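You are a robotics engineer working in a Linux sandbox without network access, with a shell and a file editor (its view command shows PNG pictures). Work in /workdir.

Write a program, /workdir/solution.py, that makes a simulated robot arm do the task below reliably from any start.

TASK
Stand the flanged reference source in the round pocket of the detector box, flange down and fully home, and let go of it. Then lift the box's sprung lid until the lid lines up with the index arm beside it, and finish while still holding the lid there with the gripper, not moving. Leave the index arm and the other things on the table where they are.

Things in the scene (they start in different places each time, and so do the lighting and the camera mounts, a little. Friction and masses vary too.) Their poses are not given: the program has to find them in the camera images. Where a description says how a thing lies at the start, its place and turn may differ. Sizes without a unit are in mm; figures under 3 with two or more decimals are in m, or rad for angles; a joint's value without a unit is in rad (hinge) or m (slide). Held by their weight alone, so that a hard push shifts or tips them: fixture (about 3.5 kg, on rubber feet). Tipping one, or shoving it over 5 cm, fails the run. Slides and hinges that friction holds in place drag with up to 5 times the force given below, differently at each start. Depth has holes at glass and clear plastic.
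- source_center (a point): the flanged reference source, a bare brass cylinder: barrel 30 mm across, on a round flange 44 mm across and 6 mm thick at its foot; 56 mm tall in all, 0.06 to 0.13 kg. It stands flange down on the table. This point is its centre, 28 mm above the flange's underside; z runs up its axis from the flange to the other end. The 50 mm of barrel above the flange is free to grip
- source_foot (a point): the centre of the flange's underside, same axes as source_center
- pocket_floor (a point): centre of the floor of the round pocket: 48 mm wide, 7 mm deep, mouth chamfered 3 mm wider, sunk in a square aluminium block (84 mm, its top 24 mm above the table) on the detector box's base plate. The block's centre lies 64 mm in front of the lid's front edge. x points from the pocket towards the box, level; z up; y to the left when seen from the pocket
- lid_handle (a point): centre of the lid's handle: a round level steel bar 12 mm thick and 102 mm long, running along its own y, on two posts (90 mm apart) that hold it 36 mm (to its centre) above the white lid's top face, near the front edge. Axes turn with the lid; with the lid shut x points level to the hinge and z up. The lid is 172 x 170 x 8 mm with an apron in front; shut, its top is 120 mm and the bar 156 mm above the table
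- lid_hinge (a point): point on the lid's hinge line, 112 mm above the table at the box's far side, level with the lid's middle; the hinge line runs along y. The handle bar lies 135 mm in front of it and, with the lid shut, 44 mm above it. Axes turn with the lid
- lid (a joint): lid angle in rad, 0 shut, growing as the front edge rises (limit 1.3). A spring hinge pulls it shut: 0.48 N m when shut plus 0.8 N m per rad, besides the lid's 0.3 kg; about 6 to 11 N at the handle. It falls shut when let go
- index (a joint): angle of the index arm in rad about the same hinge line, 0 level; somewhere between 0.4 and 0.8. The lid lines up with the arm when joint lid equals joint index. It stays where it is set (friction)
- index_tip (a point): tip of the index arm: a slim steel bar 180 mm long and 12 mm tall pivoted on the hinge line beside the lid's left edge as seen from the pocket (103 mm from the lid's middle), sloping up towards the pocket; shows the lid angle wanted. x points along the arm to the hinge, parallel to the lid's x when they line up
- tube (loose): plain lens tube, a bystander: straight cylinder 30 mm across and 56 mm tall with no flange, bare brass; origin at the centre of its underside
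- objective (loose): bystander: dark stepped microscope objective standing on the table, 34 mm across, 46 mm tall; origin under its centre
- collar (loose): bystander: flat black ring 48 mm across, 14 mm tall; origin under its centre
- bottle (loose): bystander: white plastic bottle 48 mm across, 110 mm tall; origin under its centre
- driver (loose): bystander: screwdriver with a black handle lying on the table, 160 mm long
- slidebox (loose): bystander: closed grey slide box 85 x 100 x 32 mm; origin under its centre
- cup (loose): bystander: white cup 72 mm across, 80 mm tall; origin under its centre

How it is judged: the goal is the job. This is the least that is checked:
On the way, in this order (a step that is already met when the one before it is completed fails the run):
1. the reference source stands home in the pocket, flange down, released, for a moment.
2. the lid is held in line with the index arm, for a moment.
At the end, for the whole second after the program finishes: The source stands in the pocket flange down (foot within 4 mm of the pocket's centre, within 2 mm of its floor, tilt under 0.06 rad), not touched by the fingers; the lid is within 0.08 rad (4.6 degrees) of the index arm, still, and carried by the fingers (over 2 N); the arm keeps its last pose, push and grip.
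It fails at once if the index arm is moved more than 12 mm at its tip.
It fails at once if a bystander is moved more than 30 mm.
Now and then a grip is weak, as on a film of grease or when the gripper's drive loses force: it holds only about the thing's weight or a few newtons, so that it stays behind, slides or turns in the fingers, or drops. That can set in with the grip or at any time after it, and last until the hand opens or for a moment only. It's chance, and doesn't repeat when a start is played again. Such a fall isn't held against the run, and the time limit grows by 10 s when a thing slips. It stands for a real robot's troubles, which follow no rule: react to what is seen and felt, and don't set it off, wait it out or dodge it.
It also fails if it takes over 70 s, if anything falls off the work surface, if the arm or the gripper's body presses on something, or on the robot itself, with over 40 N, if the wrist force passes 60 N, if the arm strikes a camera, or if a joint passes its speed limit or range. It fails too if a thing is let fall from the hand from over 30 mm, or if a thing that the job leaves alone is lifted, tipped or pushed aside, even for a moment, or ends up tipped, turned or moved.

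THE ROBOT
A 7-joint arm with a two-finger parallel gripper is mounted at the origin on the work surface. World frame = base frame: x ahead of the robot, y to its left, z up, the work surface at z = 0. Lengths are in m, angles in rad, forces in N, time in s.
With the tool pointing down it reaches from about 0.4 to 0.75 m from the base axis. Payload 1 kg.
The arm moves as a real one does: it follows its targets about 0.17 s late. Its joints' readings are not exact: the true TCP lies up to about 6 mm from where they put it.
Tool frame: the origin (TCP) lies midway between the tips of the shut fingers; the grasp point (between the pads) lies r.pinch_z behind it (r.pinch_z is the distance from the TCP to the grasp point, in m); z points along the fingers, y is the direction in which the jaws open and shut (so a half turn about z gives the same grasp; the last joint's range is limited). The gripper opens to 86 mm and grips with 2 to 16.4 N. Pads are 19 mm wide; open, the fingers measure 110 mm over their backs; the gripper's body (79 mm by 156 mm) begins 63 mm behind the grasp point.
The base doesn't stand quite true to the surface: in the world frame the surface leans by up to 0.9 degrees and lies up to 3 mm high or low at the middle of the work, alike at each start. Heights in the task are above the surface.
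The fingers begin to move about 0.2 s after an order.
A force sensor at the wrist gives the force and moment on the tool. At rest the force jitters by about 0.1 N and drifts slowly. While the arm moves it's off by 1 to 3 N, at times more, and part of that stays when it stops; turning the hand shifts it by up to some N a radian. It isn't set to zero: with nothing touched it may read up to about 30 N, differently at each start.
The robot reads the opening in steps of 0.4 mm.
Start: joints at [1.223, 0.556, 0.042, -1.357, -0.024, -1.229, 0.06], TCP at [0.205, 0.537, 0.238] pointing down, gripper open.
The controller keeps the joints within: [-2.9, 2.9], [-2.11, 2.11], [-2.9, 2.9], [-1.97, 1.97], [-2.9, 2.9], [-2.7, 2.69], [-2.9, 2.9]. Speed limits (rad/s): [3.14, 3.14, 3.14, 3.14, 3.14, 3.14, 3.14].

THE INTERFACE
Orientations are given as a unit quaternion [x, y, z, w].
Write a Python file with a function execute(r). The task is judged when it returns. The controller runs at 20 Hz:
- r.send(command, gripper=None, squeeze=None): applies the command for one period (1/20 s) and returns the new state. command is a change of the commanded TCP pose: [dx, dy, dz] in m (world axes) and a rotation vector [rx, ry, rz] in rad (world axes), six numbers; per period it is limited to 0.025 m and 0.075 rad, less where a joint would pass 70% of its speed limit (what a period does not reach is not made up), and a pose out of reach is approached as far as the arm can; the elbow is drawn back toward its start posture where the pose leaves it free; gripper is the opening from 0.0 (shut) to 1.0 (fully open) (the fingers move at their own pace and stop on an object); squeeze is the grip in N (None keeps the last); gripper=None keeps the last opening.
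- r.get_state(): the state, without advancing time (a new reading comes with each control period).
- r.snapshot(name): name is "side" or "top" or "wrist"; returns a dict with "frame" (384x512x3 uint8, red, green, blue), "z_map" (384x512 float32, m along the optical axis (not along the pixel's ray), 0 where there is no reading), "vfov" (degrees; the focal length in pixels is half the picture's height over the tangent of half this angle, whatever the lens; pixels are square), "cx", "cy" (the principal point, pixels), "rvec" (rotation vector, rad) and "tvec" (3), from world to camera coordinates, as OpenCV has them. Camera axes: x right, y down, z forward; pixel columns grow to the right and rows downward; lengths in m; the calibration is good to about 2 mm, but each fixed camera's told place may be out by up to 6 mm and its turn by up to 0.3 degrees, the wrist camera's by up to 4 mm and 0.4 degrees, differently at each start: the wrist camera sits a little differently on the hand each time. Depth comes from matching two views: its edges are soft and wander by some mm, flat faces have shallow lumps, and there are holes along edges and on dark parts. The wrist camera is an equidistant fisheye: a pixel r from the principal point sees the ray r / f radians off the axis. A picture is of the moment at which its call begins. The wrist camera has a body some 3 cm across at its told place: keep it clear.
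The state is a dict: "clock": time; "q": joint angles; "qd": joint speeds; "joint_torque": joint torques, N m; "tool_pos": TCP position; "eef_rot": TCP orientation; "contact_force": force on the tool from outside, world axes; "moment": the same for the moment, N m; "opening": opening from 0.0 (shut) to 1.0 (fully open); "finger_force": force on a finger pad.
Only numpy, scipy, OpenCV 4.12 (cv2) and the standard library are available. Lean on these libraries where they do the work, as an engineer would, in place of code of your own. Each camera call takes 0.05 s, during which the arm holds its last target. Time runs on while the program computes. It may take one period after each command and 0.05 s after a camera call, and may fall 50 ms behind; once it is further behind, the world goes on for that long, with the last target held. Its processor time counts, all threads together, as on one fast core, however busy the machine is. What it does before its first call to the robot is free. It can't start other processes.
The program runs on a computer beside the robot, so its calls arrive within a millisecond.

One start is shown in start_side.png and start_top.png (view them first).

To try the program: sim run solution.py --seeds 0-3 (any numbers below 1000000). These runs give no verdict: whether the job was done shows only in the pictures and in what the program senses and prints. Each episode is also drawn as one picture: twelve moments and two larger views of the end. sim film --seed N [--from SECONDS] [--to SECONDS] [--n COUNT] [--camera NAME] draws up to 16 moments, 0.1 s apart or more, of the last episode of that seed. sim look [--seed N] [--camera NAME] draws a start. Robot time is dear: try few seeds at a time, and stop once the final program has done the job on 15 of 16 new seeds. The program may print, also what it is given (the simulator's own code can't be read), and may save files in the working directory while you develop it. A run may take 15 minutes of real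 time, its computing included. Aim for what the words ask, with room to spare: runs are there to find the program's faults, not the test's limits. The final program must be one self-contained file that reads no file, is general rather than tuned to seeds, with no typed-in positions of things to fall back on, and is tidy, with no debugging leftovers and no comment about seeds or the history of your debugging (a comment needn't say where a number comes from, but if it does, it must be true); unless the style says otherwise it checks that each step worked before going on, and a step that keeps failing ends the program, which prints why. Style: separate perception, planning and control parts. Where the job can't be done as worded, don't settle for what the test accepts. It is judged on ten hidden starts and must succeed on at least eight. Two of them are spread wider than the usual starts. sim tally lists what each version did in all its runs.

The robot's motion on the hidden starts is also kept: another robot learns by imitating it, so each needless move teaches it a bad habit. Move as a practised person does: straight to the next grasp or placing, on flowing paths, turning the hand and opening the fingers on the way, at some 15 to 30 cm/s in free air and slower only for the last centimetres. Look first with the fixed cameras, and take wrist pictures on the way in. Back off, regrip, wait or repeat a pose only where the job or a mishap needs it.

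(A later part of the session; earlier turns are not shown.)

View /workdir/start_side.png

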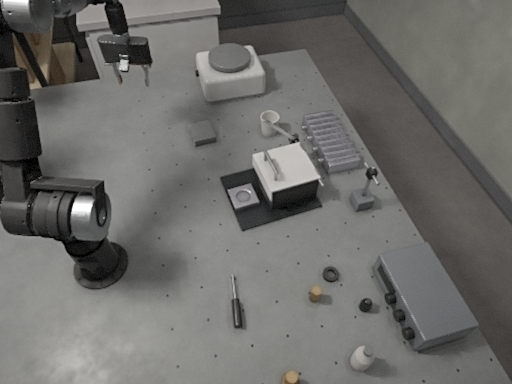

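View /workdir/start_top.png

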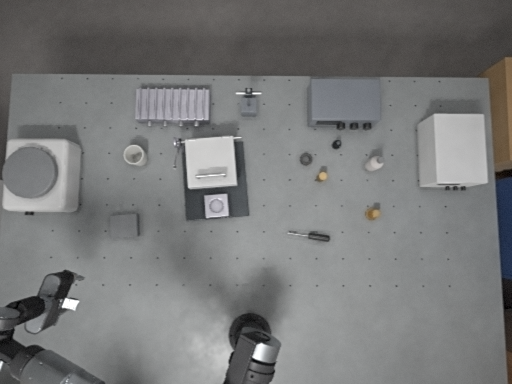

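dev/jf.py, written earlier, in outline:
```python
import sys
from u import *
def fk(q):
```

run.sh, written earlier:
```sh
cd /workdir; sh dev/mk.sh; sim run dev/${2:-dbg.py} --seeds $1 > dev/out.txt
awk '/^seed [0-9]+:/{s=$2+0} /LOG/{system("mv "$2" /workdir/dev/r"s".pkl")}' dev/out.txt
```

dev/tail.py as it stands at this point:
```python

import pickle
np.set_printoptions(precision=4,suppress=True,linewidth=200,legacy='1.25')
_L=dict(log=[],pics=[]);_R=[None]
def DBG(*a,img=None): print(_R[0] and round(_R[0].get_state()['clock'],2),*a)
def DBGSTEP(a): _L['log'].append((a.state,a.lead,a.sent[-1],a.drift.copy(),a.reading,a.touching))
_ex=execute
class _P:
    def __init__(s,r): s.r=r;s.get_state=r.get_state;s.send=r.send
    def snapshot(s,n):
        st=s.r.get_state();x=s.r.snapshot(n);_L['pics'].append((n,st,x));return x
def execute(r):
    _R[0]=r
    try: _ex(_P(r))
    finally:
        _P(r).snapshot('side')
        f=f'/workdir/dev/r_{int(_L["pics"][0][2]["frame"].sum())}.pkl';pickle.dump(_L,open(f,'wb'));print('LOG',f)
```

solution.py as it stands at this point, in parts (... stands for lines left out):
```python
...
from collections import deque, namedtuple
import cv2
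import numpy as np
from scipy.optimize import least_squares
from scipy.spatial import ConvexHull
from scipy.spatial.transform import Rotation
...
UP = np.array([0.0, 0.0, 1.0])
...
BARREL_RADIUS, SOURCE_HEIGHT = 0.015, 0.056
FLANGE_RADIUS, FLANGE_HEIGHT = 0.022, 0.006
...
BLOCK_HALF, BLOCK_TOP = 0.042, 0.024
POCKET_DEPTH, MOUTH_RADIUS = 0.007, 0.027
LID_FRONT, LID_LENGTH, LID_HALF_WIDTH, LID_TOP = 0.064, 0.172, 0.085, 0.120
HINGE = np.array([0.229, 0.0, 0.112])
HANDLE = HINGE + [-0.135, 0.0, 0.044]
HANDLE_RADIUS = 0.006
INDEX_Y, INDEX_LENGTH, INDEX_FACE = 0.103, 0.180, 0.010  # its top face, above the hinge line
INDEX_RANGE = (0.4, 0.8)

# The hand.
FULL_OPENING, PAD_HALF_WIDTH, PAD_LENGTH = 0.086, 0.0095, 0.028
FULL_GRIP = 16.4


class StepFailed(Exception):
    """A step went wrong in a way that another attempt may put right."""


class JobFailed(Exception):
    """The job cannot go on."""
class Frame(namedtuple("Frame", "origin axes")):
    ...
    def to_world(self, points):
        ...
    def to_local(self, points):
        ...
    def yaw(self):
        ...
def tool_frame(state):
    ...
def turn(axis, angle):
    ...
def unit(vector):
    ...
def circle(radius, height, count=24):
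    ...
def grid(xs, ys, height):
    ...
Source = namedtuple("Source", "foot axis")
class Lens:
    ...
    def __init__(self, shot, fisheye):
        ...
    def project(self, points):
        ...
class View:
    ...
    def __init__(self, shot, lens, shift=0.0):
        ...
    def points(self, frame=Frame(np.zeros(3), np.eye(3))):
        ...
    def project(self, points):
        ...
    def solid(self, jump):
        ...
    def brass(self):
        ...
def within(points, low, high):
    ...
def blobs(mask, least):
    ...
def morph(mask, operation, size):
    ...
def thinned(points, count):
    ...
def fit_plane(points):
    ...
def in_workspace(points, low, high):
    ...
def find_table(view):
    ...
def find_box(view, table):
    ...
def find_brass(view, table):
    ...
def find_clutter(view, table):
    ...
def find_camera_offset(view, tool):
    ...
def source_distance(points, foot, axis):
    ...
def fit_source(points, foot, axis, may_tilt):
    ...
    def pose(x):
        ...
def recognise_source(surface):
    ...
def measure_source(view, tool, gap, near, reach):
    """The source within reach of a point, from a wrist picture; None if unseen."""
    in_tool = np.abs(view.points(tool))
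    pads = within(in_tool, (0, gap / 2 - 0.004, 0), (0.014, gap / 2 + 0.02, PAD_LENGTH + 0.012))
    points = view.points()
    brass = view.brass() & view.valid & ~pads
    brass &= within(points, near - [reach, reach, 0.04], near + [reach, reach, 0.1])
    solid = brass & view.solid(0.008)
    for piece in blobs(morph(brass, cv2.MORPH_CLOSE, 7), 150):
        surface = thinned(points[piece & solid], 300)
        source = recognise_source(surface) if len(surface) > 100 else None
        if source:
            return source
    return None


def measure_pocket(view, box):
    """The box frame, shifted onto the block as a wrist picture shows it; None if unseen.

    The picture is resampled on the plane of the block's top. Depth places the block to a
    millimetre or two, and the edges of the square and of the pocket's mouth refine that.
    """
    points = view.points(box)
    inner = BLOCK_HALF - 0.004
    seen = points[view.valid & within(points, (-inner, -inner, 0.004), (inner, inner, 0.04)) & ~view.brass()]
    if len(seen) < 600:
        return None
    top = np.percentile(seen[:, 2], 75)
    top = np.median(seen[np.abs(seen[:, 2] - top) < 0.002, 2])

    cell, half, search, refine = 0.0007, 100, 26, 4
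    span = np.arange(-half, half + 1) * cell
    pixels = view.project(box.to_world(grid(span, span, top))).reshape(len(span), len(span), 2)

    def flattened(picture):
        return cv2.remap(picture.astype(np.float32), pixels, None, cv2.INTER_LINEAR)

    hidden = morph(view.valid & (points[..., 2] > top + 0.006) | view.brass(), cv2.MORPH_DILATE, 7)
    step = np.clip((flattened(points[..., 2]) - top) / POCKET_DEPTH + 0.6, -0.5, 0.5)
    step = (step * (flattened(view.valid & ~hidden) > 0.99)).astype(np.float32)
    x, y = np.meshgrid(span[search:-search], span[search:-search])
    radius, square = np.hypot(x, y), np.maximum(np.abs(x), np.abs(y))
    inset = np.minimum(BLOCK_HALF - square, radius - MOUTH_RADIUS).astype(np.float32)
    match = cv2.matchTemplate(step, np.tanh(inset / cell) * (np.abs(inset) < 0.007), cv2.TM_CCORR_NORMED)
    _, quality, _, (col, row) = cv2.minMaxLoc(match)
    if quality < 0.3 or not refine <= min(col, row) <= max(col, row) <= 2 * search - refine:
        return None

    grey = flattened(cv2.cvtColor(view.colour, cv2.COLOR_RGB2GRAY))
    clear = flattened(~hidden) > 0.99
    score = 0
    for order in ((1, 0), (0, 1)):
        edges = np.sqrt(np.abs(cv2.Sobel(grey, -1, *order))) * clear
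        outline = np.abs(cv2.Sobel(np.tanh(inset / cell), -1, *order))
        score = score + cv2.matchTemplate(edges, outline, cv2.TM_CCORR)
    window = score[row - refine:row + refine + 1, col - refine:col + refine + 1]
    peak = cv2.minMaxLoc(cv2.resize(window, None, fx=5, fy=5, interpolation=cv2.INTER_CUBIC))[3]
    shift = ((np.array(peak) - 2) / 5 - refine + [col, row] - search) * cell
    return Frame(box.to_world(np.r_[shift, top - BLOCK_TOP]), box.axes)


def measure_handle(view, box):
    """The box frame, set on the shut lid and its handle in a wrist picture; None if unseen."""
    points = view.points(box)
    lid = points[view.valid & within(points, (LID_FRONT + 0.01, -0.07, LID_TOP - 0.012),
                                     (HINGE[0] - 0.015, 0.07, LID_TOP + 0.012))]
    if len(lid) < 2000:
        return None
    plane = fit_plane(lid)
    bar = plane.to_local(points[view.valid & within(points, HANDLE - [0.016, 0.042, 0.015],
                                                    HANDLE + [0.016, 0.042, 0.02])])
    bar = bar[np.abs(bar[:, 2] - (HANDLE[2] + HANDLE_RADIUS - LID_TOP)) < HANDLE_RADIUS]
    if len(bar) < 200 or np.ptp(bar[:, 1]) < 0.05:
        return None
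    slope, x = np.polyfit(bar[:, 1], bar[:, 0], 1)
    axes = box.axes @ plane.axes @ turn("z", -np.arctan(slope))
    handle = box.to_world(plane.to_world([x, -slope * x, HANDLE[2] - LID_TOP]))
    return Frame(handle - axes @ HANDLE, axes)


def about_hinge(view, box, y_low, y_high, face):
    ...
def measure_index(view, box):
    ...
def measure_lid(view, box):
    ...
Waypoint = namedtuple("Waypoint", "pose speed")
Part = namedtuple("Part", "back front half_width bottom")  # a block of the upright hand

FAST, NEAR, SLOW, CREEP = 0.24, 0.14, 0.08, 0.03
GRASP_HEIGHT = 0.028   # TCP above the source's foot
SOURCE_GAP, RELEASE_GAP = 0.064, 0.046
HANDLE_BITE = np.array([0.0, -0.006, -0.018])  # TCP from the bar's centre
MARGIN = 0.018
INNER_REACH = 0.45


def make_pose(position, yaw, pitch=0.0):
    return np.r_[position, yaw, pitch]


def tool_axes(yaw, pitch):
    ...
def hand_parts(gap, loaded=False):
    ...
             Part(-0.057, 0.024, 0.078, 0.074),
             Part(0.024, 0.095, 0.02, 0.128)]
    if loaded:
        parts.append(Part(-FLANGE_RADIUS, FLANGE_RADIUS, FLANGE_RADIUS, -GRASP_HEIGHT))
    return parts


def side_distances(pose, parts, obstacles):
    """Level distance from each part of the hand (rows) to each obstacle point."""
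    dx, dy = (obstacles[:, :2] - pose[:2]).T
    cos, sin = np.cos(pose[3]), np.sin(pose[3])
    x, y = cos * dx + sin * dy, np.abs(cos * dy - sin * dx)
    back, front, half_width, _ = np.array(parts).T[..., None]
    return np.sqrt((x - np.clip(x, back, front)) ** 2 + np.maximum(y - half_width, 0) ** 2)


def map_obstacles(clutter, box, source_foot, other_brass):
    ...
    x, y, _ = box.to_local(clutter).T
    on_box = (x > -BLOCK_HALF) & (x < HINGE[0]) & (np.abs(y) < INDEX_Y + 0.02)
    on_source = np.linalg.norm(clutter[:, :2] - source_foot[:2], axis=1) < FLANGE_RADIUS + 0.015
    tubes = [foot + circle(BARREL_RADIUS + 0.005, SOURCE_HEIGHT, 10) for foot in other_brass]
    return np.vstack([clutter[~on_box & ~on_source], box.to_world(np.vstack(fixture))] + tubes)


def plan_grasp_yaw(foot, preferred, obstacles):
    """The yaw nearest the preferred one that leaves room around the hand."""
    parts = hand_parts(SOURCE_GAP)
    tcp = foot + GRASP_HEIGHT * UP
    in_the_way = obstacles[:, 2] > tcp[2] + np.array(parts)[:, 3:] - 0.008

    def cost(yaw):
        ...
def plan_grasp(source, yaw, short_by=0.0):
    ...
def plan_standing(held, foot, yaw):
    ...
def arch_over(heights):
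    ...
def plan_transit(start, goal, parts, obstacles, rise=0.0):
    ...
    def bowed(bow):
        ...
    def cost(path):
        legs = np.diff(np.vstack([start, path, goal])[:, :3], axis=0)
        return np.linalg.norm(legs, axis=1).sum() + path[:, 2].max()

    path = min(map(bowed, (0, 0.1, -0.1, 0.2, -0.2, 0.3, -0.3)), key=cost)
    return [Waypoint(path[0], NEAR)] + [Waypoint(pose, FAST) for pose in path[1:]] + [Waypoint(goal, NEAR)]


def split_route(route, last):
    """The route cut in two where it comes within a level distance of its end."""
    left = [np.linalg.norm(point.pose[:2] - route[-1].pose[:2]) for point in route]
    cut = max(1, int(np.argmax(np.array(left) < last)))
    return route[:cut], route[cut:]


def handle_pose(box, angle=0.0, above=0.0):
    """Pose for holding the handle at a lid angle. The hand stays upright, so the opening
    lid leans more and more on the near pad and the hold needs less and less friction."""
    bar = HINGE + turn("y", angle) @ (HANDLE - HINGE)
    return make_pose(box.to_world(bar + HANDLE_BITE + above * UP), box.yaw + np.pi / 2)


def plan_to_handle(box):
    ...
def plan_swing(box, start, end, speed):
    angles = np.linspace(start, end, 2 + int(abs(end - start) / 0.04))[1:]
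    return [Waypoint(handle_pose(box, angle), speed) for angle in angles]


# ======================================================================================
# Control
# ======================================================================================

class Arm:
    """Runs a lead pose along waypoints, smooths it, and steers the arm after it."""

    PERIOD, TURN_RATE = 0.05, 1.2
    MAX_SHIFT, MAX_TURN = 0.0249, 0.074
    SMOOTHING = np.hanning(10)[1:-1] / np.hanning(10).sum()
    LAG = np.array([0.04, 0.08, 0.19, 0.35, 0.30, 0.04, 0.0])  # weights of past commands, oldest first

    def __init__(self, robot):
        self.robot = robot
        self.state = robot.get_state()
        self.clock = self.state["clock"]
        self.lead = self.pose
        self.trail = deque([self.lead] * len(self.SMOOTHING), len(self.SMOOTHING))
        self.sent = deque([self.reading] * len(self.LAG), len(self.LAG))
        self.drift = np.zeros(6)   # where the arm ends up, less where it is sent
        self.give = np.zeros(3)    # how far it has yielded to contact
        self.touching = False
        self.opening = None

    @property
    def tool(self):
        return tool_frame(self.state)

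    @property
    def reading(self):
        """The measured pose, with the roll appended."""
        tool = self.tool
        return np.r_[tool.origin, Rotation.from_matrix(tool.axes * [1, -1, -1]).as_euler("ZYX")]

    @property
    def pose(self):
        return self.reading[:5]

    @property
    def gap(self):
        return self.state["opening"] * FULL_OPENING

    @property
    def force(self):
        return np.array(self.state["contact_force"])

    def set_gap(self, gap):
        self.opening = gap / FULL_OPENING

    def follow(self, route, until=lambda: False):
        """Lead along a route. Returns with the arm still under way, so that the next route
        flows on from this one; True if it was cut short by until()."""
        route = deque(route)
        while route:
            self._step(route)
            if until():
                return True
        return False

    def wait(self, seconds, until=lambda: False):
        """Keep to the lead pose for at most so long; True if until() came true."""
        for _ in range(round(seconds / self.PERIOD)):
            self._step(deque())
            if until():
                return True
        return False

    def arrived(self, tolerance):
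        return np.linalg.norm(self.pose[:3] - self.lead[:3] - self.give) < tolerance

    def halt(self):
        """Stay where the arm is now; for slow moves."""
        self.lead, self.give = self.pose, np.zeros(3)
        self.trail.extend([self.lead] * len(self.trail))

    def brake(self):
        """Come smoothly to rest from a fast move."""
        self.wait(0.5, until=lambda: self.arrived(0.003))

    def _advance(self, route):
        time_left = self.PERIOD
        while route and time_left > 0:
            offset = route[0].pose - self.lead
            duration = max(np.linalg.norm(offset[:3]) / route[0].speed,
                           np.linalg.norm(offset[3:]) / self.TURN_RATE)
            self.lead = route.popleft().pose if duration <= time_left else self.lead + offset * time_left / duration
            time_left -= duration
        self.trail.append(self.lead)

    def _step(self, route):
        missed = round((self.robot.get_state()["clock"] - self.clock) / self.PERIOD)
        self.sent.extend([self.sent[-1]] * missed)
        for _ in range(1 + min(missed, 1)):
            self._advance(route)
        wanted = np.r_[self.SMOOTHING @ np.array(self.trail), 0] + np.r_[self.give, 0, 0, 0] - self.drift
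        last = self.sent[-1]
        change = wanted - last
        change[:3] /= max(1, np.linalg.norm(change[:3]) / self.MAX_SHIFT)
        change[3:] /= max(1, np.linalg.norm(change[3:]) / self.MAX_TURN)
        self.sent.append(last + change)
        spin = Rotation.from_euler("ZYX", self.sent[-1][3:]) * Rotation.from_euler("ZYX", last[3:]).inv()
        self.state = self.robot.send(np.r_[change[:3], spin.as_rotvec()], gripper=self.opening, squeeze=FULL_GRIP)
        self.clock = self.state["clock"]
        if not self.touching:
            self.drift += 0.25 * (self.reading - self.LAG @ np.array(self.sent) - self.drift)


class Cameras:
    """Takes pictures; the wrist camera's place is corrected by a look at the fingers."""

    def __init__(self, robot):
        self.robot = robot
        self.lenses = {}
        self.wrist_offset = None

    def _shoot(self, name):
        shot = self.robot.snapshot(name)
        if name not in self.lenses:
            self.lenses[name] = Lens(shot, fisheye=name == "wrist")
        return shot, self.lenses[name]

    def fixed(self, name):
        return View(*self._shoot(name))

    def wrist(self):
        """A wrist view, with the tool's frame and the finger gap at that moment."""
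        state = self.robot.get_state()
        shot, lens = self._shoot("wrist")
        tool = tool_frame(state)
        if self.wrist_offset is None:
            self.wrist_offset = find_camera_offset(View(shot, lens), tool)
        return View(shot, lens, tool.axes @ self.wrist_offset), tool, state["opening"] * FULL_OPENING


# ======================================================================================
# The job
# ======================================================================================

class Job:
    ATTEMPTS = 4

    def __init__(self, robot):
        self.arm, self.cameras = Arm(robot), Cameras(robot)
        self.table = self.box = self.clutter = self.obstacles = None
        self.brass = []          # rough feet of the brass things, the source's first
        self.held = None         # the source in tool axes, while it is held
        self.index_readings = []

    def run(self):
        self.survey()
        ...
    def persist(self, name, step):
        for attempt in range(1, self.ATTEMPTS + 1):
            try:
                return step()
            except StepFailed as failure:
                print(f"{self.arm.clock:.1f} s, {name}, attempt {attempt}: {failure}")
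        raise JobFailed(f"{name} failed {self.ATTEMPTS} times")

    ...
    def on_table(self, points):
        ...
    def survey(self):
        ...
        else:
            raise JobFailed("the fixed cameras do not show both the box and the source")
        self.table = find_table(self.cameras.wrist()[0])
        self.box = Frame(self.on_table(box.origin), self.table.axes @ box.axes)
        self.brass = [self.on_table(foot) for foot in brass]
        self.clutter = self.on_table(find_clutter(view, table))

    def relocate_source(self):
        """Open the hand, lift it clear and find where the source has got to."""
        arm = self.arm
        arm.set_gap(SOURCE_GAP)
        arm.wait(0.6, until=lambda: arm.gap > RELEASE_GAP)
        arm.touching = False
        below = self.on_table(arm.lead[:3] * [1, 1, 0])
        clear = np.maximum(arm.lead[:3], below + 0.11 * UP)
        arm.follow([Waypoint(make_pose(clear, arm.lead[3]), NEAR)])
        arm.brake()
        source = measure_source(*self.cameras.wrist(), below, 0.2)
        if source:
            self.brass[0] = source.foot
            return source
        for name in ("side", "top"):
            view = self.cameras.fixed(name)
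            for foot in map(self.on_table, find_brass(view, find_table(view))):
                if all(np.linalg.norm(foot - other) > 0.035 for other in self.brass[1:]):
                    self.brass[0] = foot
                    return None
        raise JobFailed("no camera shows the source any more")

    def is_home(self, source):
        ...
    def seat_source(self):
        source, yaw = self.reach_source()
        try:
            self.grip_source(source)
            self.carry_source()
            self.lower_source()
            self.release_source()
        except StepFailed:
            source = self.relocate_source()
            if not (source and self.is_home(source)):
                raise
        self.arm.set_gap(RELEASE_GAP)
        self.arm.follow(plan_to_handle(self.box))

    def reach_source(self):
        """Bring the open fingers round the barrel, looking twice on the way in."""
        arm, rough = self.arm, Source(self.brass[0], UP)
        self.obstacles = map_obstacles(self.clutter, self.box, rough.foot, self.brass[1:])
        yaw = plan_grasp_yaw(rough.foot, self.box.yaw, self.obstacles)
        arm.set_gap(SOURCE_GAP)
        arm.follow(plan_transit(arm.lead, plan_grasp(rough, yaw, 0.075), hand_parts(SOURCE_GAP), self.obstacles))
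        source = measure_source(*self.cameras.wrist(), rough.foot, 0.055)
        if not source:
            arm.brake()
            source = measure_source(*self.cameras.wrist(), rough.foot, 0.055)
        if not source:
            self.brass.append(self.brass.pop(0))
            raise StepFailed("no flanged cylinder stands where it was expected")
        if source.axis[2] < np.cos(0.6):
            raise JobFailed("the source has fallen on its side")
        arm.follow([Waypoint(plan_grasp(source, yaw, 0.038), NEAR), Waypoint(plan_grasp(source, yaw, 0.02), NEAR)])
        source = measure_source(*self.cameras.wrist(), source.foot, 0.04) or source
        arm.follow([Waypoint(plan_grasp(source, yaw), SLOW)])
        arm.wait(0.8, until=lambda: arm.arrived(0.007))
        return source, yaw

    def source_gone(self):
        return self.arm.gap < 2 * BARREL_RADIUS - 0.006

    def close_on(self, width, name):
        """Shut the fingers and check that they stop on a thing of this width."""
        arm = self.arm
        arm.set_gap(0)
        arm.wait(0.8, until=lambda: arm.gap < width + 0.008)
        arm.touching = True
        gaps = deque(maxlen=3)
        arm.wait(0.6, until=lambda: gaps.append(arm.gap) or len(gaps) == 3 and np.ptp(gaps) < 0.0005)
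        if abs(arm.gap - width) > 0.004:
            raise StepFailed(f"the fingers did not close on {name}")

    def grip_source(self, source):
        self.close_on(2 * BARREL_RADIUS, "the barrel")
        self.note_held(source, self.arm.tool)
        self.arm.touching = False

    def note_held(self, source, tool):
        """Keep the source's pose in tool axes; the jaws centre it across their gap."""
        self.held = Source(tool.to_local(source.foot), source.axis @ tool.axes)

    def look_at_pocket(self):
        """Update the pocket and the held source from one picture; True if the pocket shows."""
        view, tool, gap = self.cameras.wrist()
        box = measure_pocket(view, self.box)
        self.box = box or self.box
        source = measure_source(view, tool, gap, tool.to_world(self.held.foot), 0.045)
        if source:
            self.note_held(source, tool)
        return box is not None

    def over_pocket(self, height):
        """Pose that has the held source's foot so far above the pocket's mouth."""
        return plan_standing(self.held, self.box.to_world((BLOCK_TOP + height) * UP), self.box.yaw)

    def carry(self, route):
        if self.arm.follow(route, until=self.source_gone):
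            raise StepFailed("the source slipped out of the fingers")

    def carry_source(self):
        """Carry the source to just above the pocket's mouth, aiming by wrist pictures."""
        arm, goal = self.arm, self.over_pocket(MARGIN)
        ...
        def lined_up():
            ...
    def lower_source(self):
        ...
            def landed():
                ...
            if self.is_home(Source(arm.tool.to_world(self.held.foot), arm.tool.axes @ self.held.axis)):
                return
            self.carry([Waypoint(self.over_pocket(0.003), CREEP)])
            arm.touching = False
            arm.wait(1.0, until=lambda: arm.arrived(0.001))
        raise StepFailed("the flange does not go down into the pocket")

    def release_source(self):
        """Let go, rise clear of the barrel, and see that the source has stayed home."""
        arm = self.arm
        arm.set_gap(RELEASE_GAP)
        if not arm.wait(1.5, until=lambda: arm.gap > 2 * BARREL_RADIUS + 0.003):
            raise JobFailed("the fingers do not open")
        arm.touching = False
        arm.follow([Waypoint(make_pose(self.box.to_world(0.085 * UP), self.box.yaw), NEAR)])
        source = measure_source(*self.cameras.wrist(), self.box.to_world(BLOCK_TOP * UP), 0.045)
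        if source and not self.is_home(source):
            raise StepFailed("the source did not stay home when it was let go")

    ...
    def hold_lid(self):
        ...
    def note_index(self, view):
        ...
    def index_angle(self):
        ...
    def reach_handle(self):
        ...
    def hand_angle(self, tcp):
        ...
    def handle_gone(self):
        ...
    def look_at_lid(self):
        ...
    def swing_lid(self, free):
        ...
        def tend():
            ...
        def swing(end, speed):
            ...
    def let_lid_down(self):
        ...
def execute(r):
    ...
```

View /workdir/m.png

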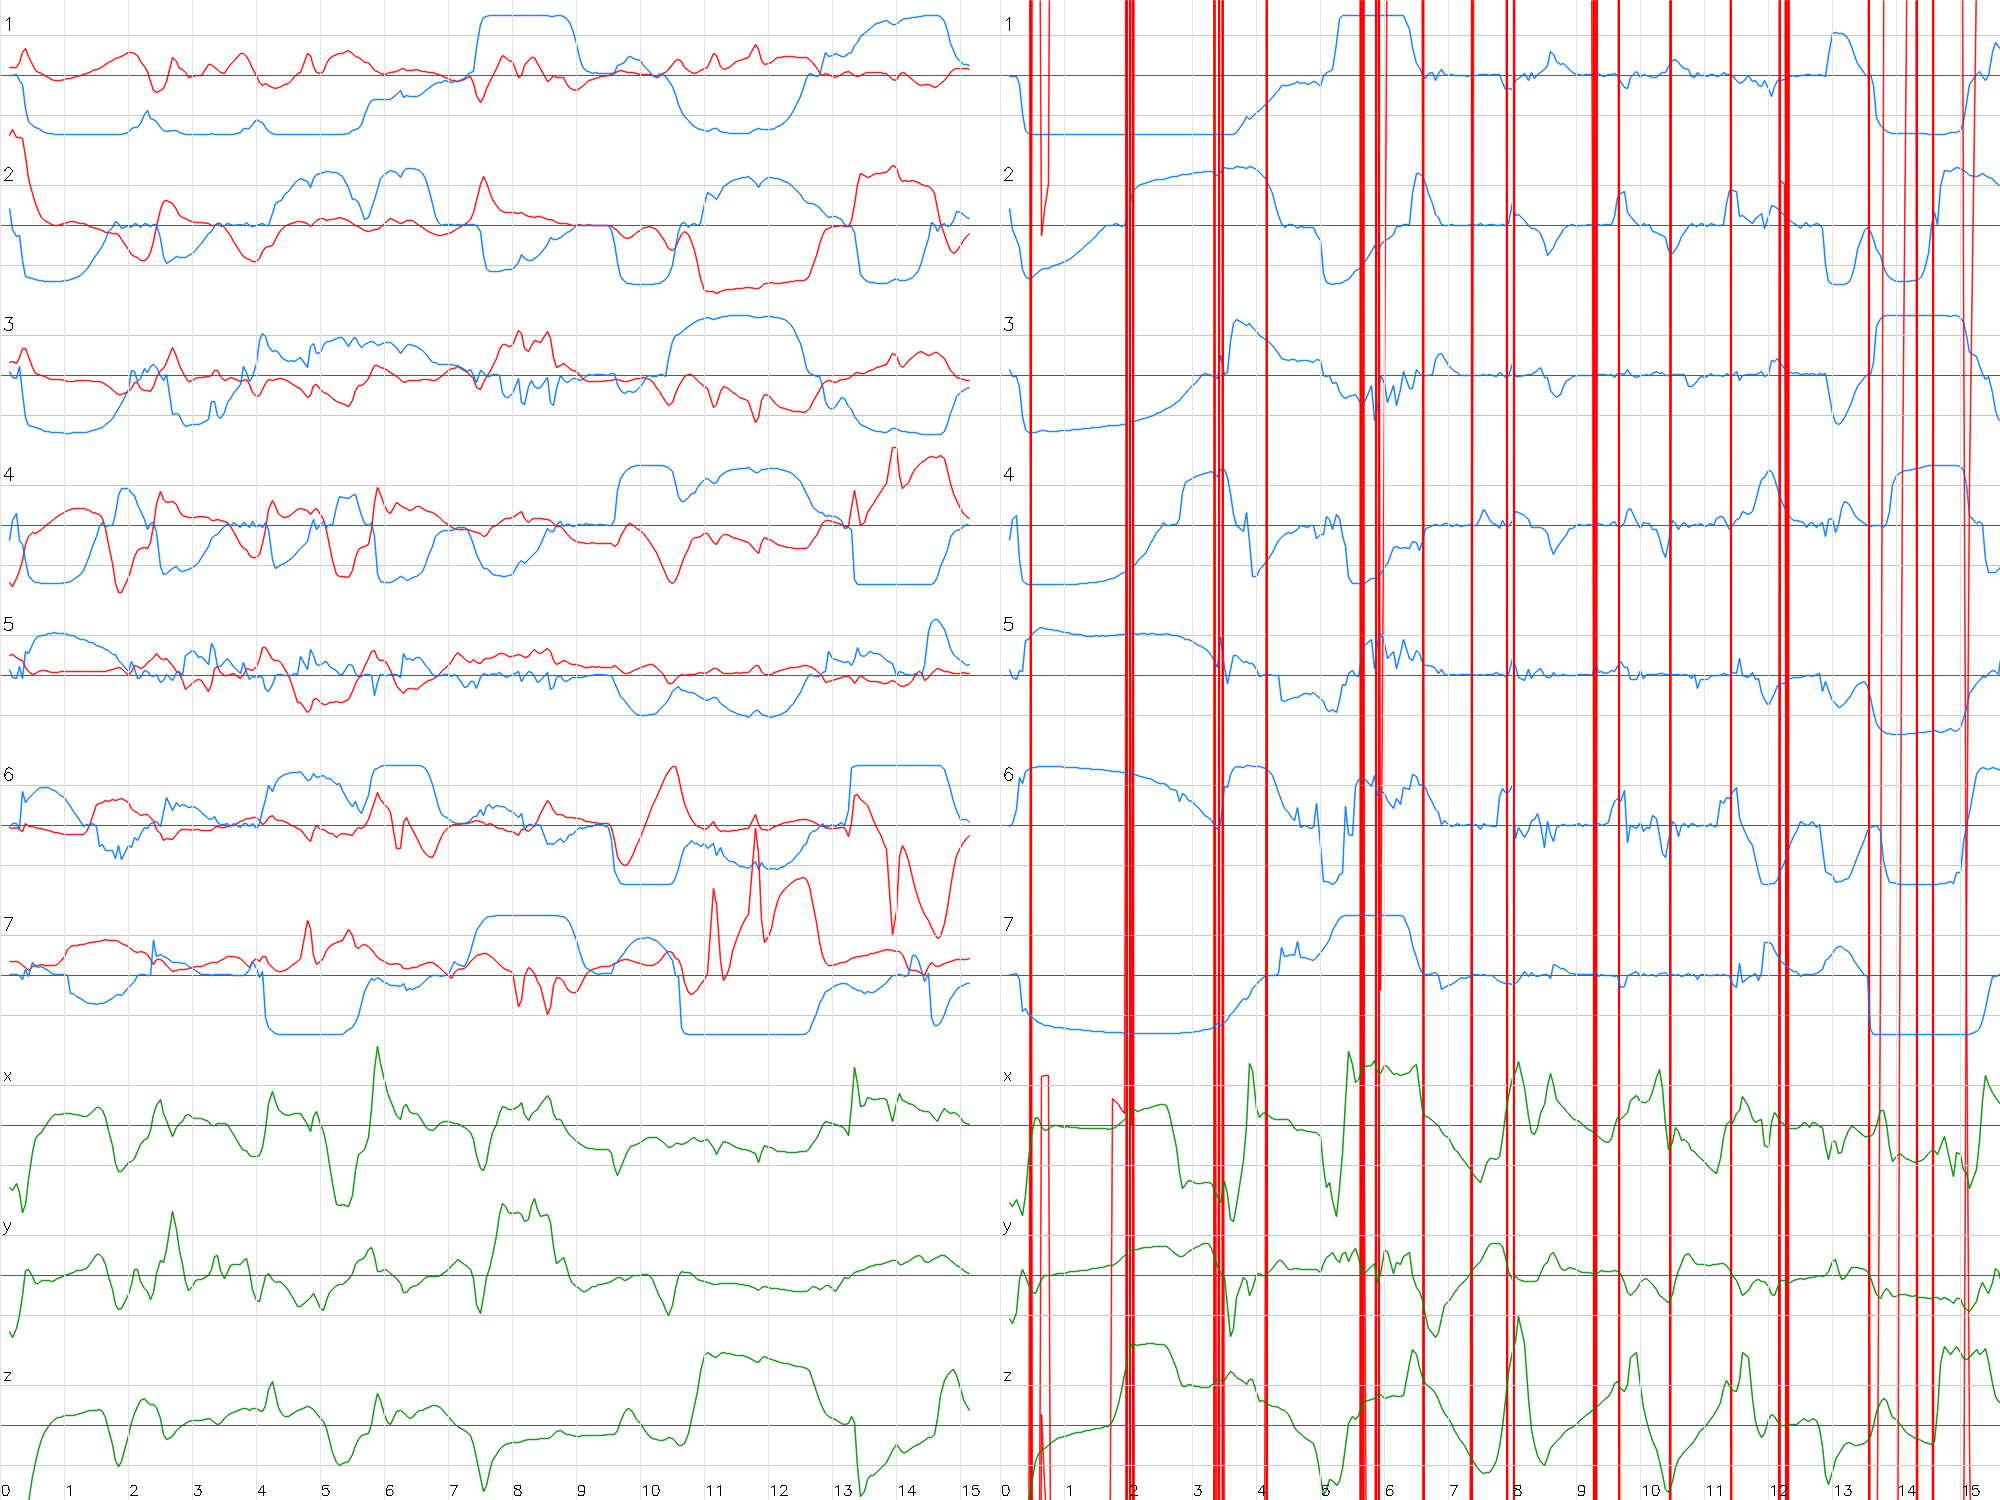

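```bash
cd /workdir/dev; python3 -c "
from jf import *;print(p0,R0.as_euler('ZYX'))"
cat > ed.py <<'E'
s=open('src.py').read()
def rep(a,b):
    global s
    assert a in s,a
    s=s.replace(a,b)
def between(a,b,new):
    global s
    i=s.index(a);j=s.index(b,i);s=s[:i]+new+s[j:]
def save(): open('src.py','w').write(s)
E
python3 - <<'E'
from ed import *
rep("FULL_GRIP = 16.4\n","FULL_GRIP = 16.4\nSTART_TCP = (0.205, 0.537, 0.238)  # the commanded start; the arm at rest sags below it\n")
rep("# The hand.","# The robot.")
rep("INNER_REACH = 0.45","INNER_REACH = 0.43")
between("        self.lead = self.pose\n","        self.opening = None",'''        self.lead = make_pose(START_TCP, self.pose[3])
        self.trail = deque([self.lead] * len(self.SMOOTHING), len(self.SMOOTHING))
        self.sent = deque([np.r_[self.lead, 0]] * len(self.LAG), len(self.LAG))
        self.lost = np.zeros(6)    # commanded motion that the arm did not make
        self.trim = np.zeros(3)    # shift of the path, asked for by touch or by sight
        self.touching = False
''')
rep("oldest first\n","oldest first\n    PLAY = np.repeat([0.005, 0.025], 3)  # following error that joint friction explains\n")
rep("np.r_[self.give, 0, 0, 0] - self.drift","np.r_[self.trim, 0, 0, 0] + self.lost")
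rep("            self.drift += 0.25 * (self.reading - self.LAG @ np.array(self.sent) - self.drift)\n",
"""            behind = self.LAG @ np.array(self.sent) - self.lost - self.reading
            self.lost += 0.3 * behind * (np.abs(behind) > self.PLAY)
""")
between("    def halt(self)","    def brake",'''    def stop_descent(self, press):
        """End a slow descent at once, with the target so far below the present height."""
        self.lead = np.r_[self.lead[:2], self.pose[2] - press, self.lead[3:]]
        self.trail.extend([self.lead] * len(self.trail))

    def centre(self):
        """Trim away a little of the level distance from the lead pose."""
        miss = np.r_[self.lead[:2] - self.pose[:2], 0]
        self.trim = np.clip(self.trim + 0.12 * miss, -0.006, 0.006)

''')
rep("self.give","self.trim");rep("arm.give","arm.trim")
rep('''True if it was cut short by until()."""
        route = deque(route)
        while route:
            self._step(route)
            if until():
                return True
        return False
''','''what is left of it if until() cut it short."""
        route = deque(route)
        while route and not until():
            self._step(route)
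        return list(route)
''')
rep('''Lead along a route. Returns with the arm still under way, so that the next route
        flows on from this one; what is left of it if until() cut it short.''','''Lead along a route and return what until() left of it. The arm is then still
        under way, so that the next route flows on from this one.''')
between("def split_route","def handle_pose","")
# pocket
rep('''refine that.
''','''refine that.
    While the mouth is partly hidden, only the block's sides tell, and x is left as it is.
''')
between("    hidden = morph(","def measure_handle",'''    hidden = morph(view.valid & (points[..., 2] > top + 0.006) | view.brass(), cv2.MORPH_DILATE, 7)
    clear = flattened(~hidden) > 0.99
    x, y = np.meshgrid(span[search:-search], span[search:-search])
    radius, square = np.hypot(x, y), np.maximum(np.abs(x), np.abs(y))
    inset = np.minimum(BLOCK_HALF - square, radius - MOUTH_RADIUS).astype(np.float32)
    face = np.tanh(inset / cell)

    step = np.clip((flattened(points[..., 2]) - top) / POCKET_DEPTH + 0.6, -0.5, 0.5)
    step = (step * (clear & (flattened(view.valid) > 0.99))).astype(np.float32)
    match = cv2.matchTemplate(step, face * (np.abs(inset) < 0.007), cv2.TM_CCORR_NORMED)
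    _, quality, _, (col, row) = cv2.minMaxLoc(match)
    if quality < 0.3 or min(col, row) < refine or max(col, row) > 2 * search - refine:
        DBG('pocket fail',quality,col,row)
        return None

    grey = flattened(cv2.cvtColor(view.colour, cv2.COLOR_RGB2GRAY))
    score = sum(cv2.matchTemplate(np.sqrt(np.abs(cv2.Sobel(grey, -1, *order))) * clear,
                                  np.abs(cv2.Sobel(face, -1, *order)), cv2.TM_CCORR)
                for order in ((1, 0), (0, 1)))
    window = score[row - refine:row + refine + 1, col - refine:col + refine + 1]
    peak = cv2.minMaxLoc(cv2.resize(window, None, fx=5, fy=5, interpolation=cv2.INTER_CUBIC))[3]
    shift = ((np.array(peak) - 2) / 5 - refine + [col, row] - search) * cell
    mouth = clear[row:row + len(face), col:col + len(face)][np.abs(radius - MOUTH_RADIUS) < cell]
    DBG('pocket q%.2f vis%.2f'%(quality,mouth.mean()),((np.array(peak) - 2) / 5 - refine)*cell,box.to_world(np.r_[shift, top - BLOCK_TOP]),img=(grey,step,shift/cell))
    if mouth.mean() < 0.85:
        shift[0] = 0
    return Frame(box.to_world(np.r_[shift, top - BLOCK_TOP]), box.axes)


''')
rep("        source, yaw = self.reach_source()","        source = self.reach_source()")
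rep("        return source, yaw\n","        return source\n")
rep("arm.arrived(0.007)","arm.arrived(0.012)")
rep('''        arm.follow(plan_transit(arm.lead, plan_grasp(rough, yaw, 0.075), hand_parts(SOURCE_GAP), self.obstacles))
''','''        route = plan_transit(arm.lead, plan_grasp(rough, yaw, 0.075), hand_parts(SOURCE_GAP), self.obstacles)
        if not self.pocket_seen:
            route = arm.follow(route, until=lambda: abs(self.box.to_local(arm.pose[:3])[1]) < 0.02)
            self.note_pocket(self.cameras.wrist()[0])
        arm.follow(route)
''')
rep("        self.index_readings = []\n","        self.pocket_seen = False\n        self.index_readings = []\n")
rep('''    def relocate_source(self):''','''    def note_pocket(self, view):
        box = measure_pocket(view, self.box)
        if box:
            trust = 0.6 if self.pocket_seen else 1.0
            self.box = Frame(self.box.origin + trust * (box.origin - self.box.origin), box.axes)
            self.pocket_seen = True

    def relocate_source(self):''')
rep('''        arm.touching = False
        below''','''        arm.leave_contact()
        below''')
rep('''        arm.touching = False
        arm.follow([Waypoint(make_pose(self.box''','''        arm.leave_contact()
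        arm.follow([Waypoint(make_pose(self.box''')
rep("arm.touching, arm.trim = False, np.zeros(3)","arm.leave_contact()")
rep("        self.arm.touching = False\n","        self.arm.leave_contact()\n")
rep("    def brake",'''    def leave_contact(self):
        """Go back to free motion, from the pose that the trim has led to."""
        shift = np.r_[self.trim, 0, 0]
        self.lead = self.lead + shift
        self.trail.extend([pose + shift for pose in self.trail])
        self.trim, self.touching = np.zeros(3), False

    def brake''')
rep('''        """Keep the source's pose in tool axes; the jaws centre it across their gap."""\n''','')
between("    def look_at_pocket","    def over_pocket",'''    def look_at_pocket(self):
        """Update the pocket and the held source from one picture."""
        view, tool, gap = self.cameras.wrist()
        self.note_pocket(view)
        source = measure_source(view, tool, gap, tool.to_world(self.held.foot), 0.045)
        if source:
            self.note_held(source, tool)

    def held_source(self):
        tool = self.arm.tool
        return Source(tool.to_world(self.held.foot), tool.axes @ self.held.axis)

    def foot_from_mouth(self):
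        return self.box.to_local(self.held_source().foot) - BLOCK_TOP * UP

''')
between("    def carry(self","    def release_source",'''    def check_held(self):
        if self.arm.gap < 2 * BARREL_RADIUS - 0.006:
            raise StepFailed("the source slipped out of the fingers")

    def carry(self, route, until=lambda: False):
        return self.arm.follow(route, lambda: self.check_held() or until())

    def carry_source(self):
        """Carry the source to above the pocket, aiming by wrist pictures on the way."""
        goal = self.over_pocket(HOVER)
        parts = hand_parts(2 * BARREL_RADIUS, loaded=True)
        route = plan_transit(self.arm.lead, goal, parts, self.obstacles(), rise=0.04)
        DBG('carry',route[0].pose,route[len(route)//2].pose,route[-2].pose)
        for distance in (0.14, 0.07):
            route = self.carry(route, until=lambda: np.hypot(*self.foot_from_mouth()[:2]) < distance)
            self.look_at_pocket()
            shift = self.over_pocket(HOVER) - goal
            goal = goal + shift
            route = [Waypoint(point.pose + shift, NEAR) for point in route] or [Waypoint(goal, NEAR)]
        self.carry(route)
        if not self.pocket_seen:
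            raise JobFailed("the wrist camera does not show the pocket where it was expected")

    def lower_source(self):
        """Lower the source into the pocket, and see that it is on the floor."""
        for _ in range(3):
            self.carry([Waypoint(self.over_pocket(HOVER - 0.008), SLOW / 2)])
            self.look_at_pocket()
            self.descend_to_floor()
            self.look_at_pocket()
            if self.is_home(self.held_source()):
                return
            self.carry([Waypoint(self.over_pocket(HOVER), SLOW)])
        raise StepFailed("the flange does not go down into the pocket")

    def descend_to_floor(self):
        """Go down without a pause, since joints that have stopped stick and make the hand
        veer. A flange that meets the chamfer is pressed lightly while it is centred."""
        arm = self.arm
        free = arm.force[2]
        bottom = self.over_pocket(-POCKET_DEPTH - 0.004)

        def landed():
            self.check_held()
            if self.foot_from_mouth()[2] < HOVER - 0.008:
                arm.centre()
            return arm.force[2] - free > LANDING_FORCE

        arm.touching = True
        route = [Waypoint(self.over_pocket(HOVER - 0.011), CREEP), Waypoint(bottom, CREEP)]
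        for _ in range(3):
            if not arm.follow(route, landed):
                arm.wait(0.7, landed)
            DBG('landed',round(arm.force[2]-free,1),self.foot_from_mouth(),arm.trim,arm.lost)
            arm.stop_descent(press=0.0005)
            if self.foot_from_mouth()[2] < 0.002 - POCKET_DEPTH or not arm.wait(0.6, lambda: not landed()):
                return
            route = route[-1:]

''')
between("    def source_gone","    def close_on","")
rep("MARGIN = 0.018\n","HOVER = 0.026          # foot above the pocket's mouth where the straight descent begins\nMARGIN = 0.018         # kept between the hand and the things it passes\n")
rep("class Job:\n    ATTEMPTS = 4\n\n","ATTEMPTS = 4\nLANDING_FORCE = 4.0\n\n\nclass Job:\n")
rep("self.ATTEMPTS","ATTEMPTS")
rep("self.clutter = self.obstacles = None","self.clutter = None")
rep("        self.obstacles = map_obstacles(self.clutter, self.box, rough.foot, self.brass[1:])\n","        obstacles = self.obstacles()\n")
rep("self.obstacles)","obstacles)")
rep("    def note_pocket","    def obstacles(self):\n        return map_obstacles(self.clutter, self.box, self.brass[0], self.brass[1:])\n\n    def note_pocket")
save()
E
sed -i 's/a.drift.copy()/-a.lost/' tail.py; sh run.sh 3-5; grep -v ' src \| index \|LOG' out.txt
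```

```text
[0.2054 0.5371 0.2385] [ 1.2067 -0.0001  3.1411]
seed 3: ran (13.9 s)
  peaks (forces smoothed over 0.04 s; joint_speed as a share of its limit): {'wrist_N': 11.68, 'joint_speed': 0.35}
  printed:
    0.1 survey [0.4572 0.0411 0.0034] 0.01511475430544775 [array([ 0.475 , -0.1639,  0.0047]), array([ 0.4812, -0.3683,  0.006 ])] [-0.0002 -0.0013  0.    ]
    2.7 pocket q0.61 vis1.00 [0.0006 0.0003] [0.4579 0.0358 0.0059]
    4.75 closed 0.029957236380640635 16.366681158542633 [ 0.      0.0003  0.0009 -0.0001  0.0019]
    4.75 held [0.     0.0003 0.0289] [-0.0019 -0.0004 -1.    ]
    4.75 carry [ 0.4762 -0.1687  0.0759  0.0151  0.    ] [ 0.4661 -0.0576  0.0807  0.0151  0.001 ] [0.4576 0.0363 0.0848 0.0151 0.0019]
    5.7 pocket q0.53 vis1.00 [-0.0018  0.001 ] [0.4568 0.0346 0.0057]
    5.7 held [-0.0006  0.0001  0.029 ] [ 0.0005 -0.0014 -1.    ]
    6.0 pocket q0.53 vis1.00 [-0.0011  0.001 ] [0.4568 0.0353 0.0058]
    6.0 held [-0.0006 -0.      0.0289] [ 0.0004 -0.002  -1.    ]
    6.4 pocket q0.52 vis0.48 [0.0001 0.0011] [0.4571 0.0357 0.0059]
    6.4 held [-0.0006 -0.0001  0.029 ] [ 0.0022 -0.0016 -1.    ]
    7.6 landed 4.6 [-0.      0.0001 -0.0072] [-0.0001 -0.0003  0.    ] [0.    0.    0.001 0.    0.    0.   ]
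    7.65 pocket q0.49 vis0.03 [0.0031 0.0001] [0.4607 0.0357 0.0058]
    7.65 held [-0.0004  0.      0.0289] [ 0.0016  0.     -1.    ]
    7.65 home? [ 0.0001 -0.0001  0.0169]
    8.25 home? [ 0.0009 -0.0005  0.017 ]
    9.6 handle [0.5504 0.0406 0.1624] 0.040694428756089064
    10.0 handle [0.5508 0.0402 0.1623] 0.036553402643451444
    11.1 closed 0.011549777881692773 16.398012936115265 [-0.      0.0002 -0.0004  0.0005  0.0004]
    11.7 lid 0.12 ahead 0.0 bar [ 0.006  -0.0003 -0.0178] idx [0.4403 0.4374 0.4376] [ 0.  0. -0.]
    12.5 lid 0.436 ahead 0.01 bar [ 0.0058 -0.0002 -0.016 ] idx [0.4403 0.4374 0.4376 0.4376] [ 0.  0. -0.]
    12.55 final 0.001864923204747182 [-4.4316 -0.7966 -7.1071] 0.011549777881692773
seed 4: ran (19.85 s)
  peaks (forces smoothed over 0.04 s; joint_speed as a share of its limit): {'wrist_N': 17.26, 'joint_speed': 0.39}
  printed:
    0.1 survey [ 0.465   0.1915 -0.0016] -0.1911730973222631 [array([ 0.4158, -0.0962, -0.0002]), array([ 0.4793, -0.3797,  0.0021])] [-0.0006 -0.0011  0.    ]
    1.95 pocket q0.61 vis1.00 [-0.001   0.0001] [ 0.4687  0.1937 -0.0003]
    4.4 closed 0.029957236380640635 16.375465393066406 [ 0.0005  0.0002  0.0007 -0.0004 -0.0008]
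    4.4 held [-0.0004  0.0002  0.0287] [ 0.0008 -0.     -1.    ]
    4.4 carry [ 0.4213 -0.1028  0.07   -0.1912  0.    ] [ 0.447   0.0581  0.0745 -0.1912 -0.0004] [ 0.4688  0.1942  0.0784 -0.1912 -0.0008]
    5.75 pocket q0.52 vis1.00 [-0.0001  0.0018] [ 0.4704  0.1924 -0.0006]
    5.75 held [-0.0009  0.0001  0.0287] [ 0.004 -0.003 -1.   ]
    6.05 pocket q0.52 vis1.00 [ 0.0003 -0.0004] [ 0.471   0.1908 -0.0004]
    6.05 held [-0.0011  0.0003  0.0287] [ 0.0049 -0.0063 -1.    ]
    6.45 pocket q0.50 vis0.43 [-0.0004 -0.0003] [ 0.468   0.1919 -0.0004]
    6.45 held [-0.0012  0.0003  0.0287] [ 0.0094 -0.0031 -1.    ]
    7.45 landed 12.8 [ 0.0013 -0.0002 -0.0009] [-0.0022 -0.0005  0.    ] [ 0.0016  0.     -0.0002  0.      0.      0.    ]
    8.1 pocket q0.47 vis0.20 [ 0.0018 -0.0004] [ 0.4723  0.1914 -0.0004]
    8.1 held [0.0018 0.0004 0.0284] [-0.0754 -0.0125 -0.9971]
    8.1 home? [ 0.0043 -0.      0.0224]
    8.65 pocket q0.52 vis0.52 [ 0.0018 -0.0003] [ 0.4695  0.1916 -0.0006]
    8.65 held [ 0.001  -0.0003  0.0284] [-0.0523  0.0089 -0.9986]
    9.65 landed 11.0 [ 0.0001 -0.0005 -0.0007] [-0.0027 -0.0009  0.    ] [ 0.0016  0.     -0.0002  0.      0.      0.    ]
    10.3 pocket q0.41 vis0.25 [ 0.0018 -0.0004] [ 0.4703  0.1918 -0.0006]
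    10.3 held [0.0012 0.0001 0.0278] [-0.0549  0.0018 -0.9985]
    10.3 home? [-0.0004 -0.0006  0.0229]
    10.85 pocket q0.49 vis0.49 [ 0.0031 -0.0001] [ 0.4694  0.1918 -0.0006]
    10.85 held [ 0.0012 -0.0004  0.0281] [-0.0606  0.0051 -0.9981]
    11.85 landed 13.0 [-0.0004 -0.0003 -0.001 ] [-0.0032 -0.001   0.    ] [ 0.0016  0.     -0.0002  0.      0.      0.    ]
    12.5 pocket q0.40 vis0.21 [ 0.0017 -0.0004] [ 0.4708  0.1918 -0.0006]
    12.5 held [0.0042 0.0006 0.0276] [-0.1477 -0.0188 -0.9889]
    12.5 home? [ 0.0028 -0.0006  0.0222]
    13.9 home? [-0.0013 -0.0012  0.017 ]
    15.25 handle [0.5608 0.1713 0.1562] -0.23158282189096407
    15.65 handle [0.56   0.1688 0.1562] -0.2595059961910466
    16.8 closed 0.011549777881692773 16.39974296092987 [-0.0004 -0.0003  0.0006 -0.0006  0.0026]
    17.65 lid 0.321 ahead 0.013 bar [ 0.0065 -0.0003 -0.0156] idx [0.6566 0.6433 0.6423] [0. 0. 0.]
    18.45 lid 0.626 ahead 0.013 bar [ 0.0064  0.     -0.0143] idx [0.6566 0.6433 0.6423 0.643 ] [0. 0. 0.]
    18.5 final 0.01743554139137493 [-6.833  -2.5377 -5.2216] 0.011549777881692773
seed 5: ran (15.2 s)
  peaks (forces smoothed over 0.04 s; joint_speed as a share of its limit): {'wrist_N': 16.1, 'joint_speed': 0.36}
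  printed:
    0.1 survey [ 0.4177  0.0511 -0.0028] -0.06648779519989072 [array([ 0.5566, -0.225 ,  0.0001]), array([ 0.563 , -0.3452,  0.0007])] [-0.0019 -0.0021  0.    ]
    2.65 pocket q0.59 vis1.00 [0.001  0.0011] [ 0.4251  0.0538 -0.0003]
    5.1 closed 0.029957236380640635 16.370596289634705 [-0.0002  0.0002 -0.0015 -0.0003  0.0031]
    5.1 held [0.0003 0.0002 0.0265] [-0.0031 -0.0002 -1.    ]
    5.1 carry [ 0.5602 -0.2333  0.0724 -0.0665  0.    ] [ 0.4295 -0.1045  0.0745 -0.0665  0.0017] [ 0.4244  0.0543  0.0762 -0.0665  0.0031]
    6.65 pocket q0.48 vis0.82 [0.0003 0.0017] [ 0.4247  0.0541 -0.0003]
    6.65 held [-0.0001 -0.0001  0.0262] [-0.001  -0.0019 -1.    ]
    6.95 pocket q0.44 vis1.00 [-0.0001  0.0017] [ 0.425   0.0543 -0.    ]
    6.95 held [-0.0001 -0.      0.0261] [ 0.0007 -0.0038 -1.    ]
    7.35 pocket q0.50 vis0.42 [0.0017 0.0008] [0.4245 0.0523 0.0003]
    7.35 held [-0.0005 -0.0001  0.0286] [ 0.0039 -0.0045 -1.    ]
    8.3 landed 9.6 [-0.0004  0.0003 -0.0036] [-0.0002 -0.0003  0.    ] [ 0.      0.     -0.0006  0.      0.      0.    ]
    8.95 pocket q0.46 vis0.28 [0.0004 0.001 ] [0.4254 0.0533 0.0005]
    8.95 held [-0.0003  0.0001  0.0311] [ 0.0043 -0.0006 -1.    ]
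    8.95 home? [ 0.0002 -0.      0.0176]
    9.55 home? [-0.0006 -0.0001  0.0174]
    10.9 handle [0.5168 0.0431 0.1571] -0.11749631518000875
    11.3 handle [0.5158 0.0406 0.1569] -0.14550145634769757
    12.4 closed 0.011549777881692773 16.399077773094177 [-0.0002  0.0002 -0.0002  0.0064  0.0002]
    13.0 lid 0.124 ahead 0.001 bar [ 0.0059 -0.     -0.0176] idx [0.4359 0.427  0.4269] [0. 0. 0.]
    13.8 lid 0.411 ahead 0.011 bar [ 0.0057 -0.0004 -0.0159] idx [0.4359 0.427  0.4269 0.4245] [0. 0. 0.]
    13.85 final 0.015893796869795918 [-5.737   0.4359 -6.5814] 0.011549777881692773
seed 3 drawn, picture: /workdir/pics/film_15_3.png
seed 4 drawn, picture: /workdir/pics/film_15_4.png
seed 5 drawn, picture: /workdir/pics/film_15_5.png
3 run
```

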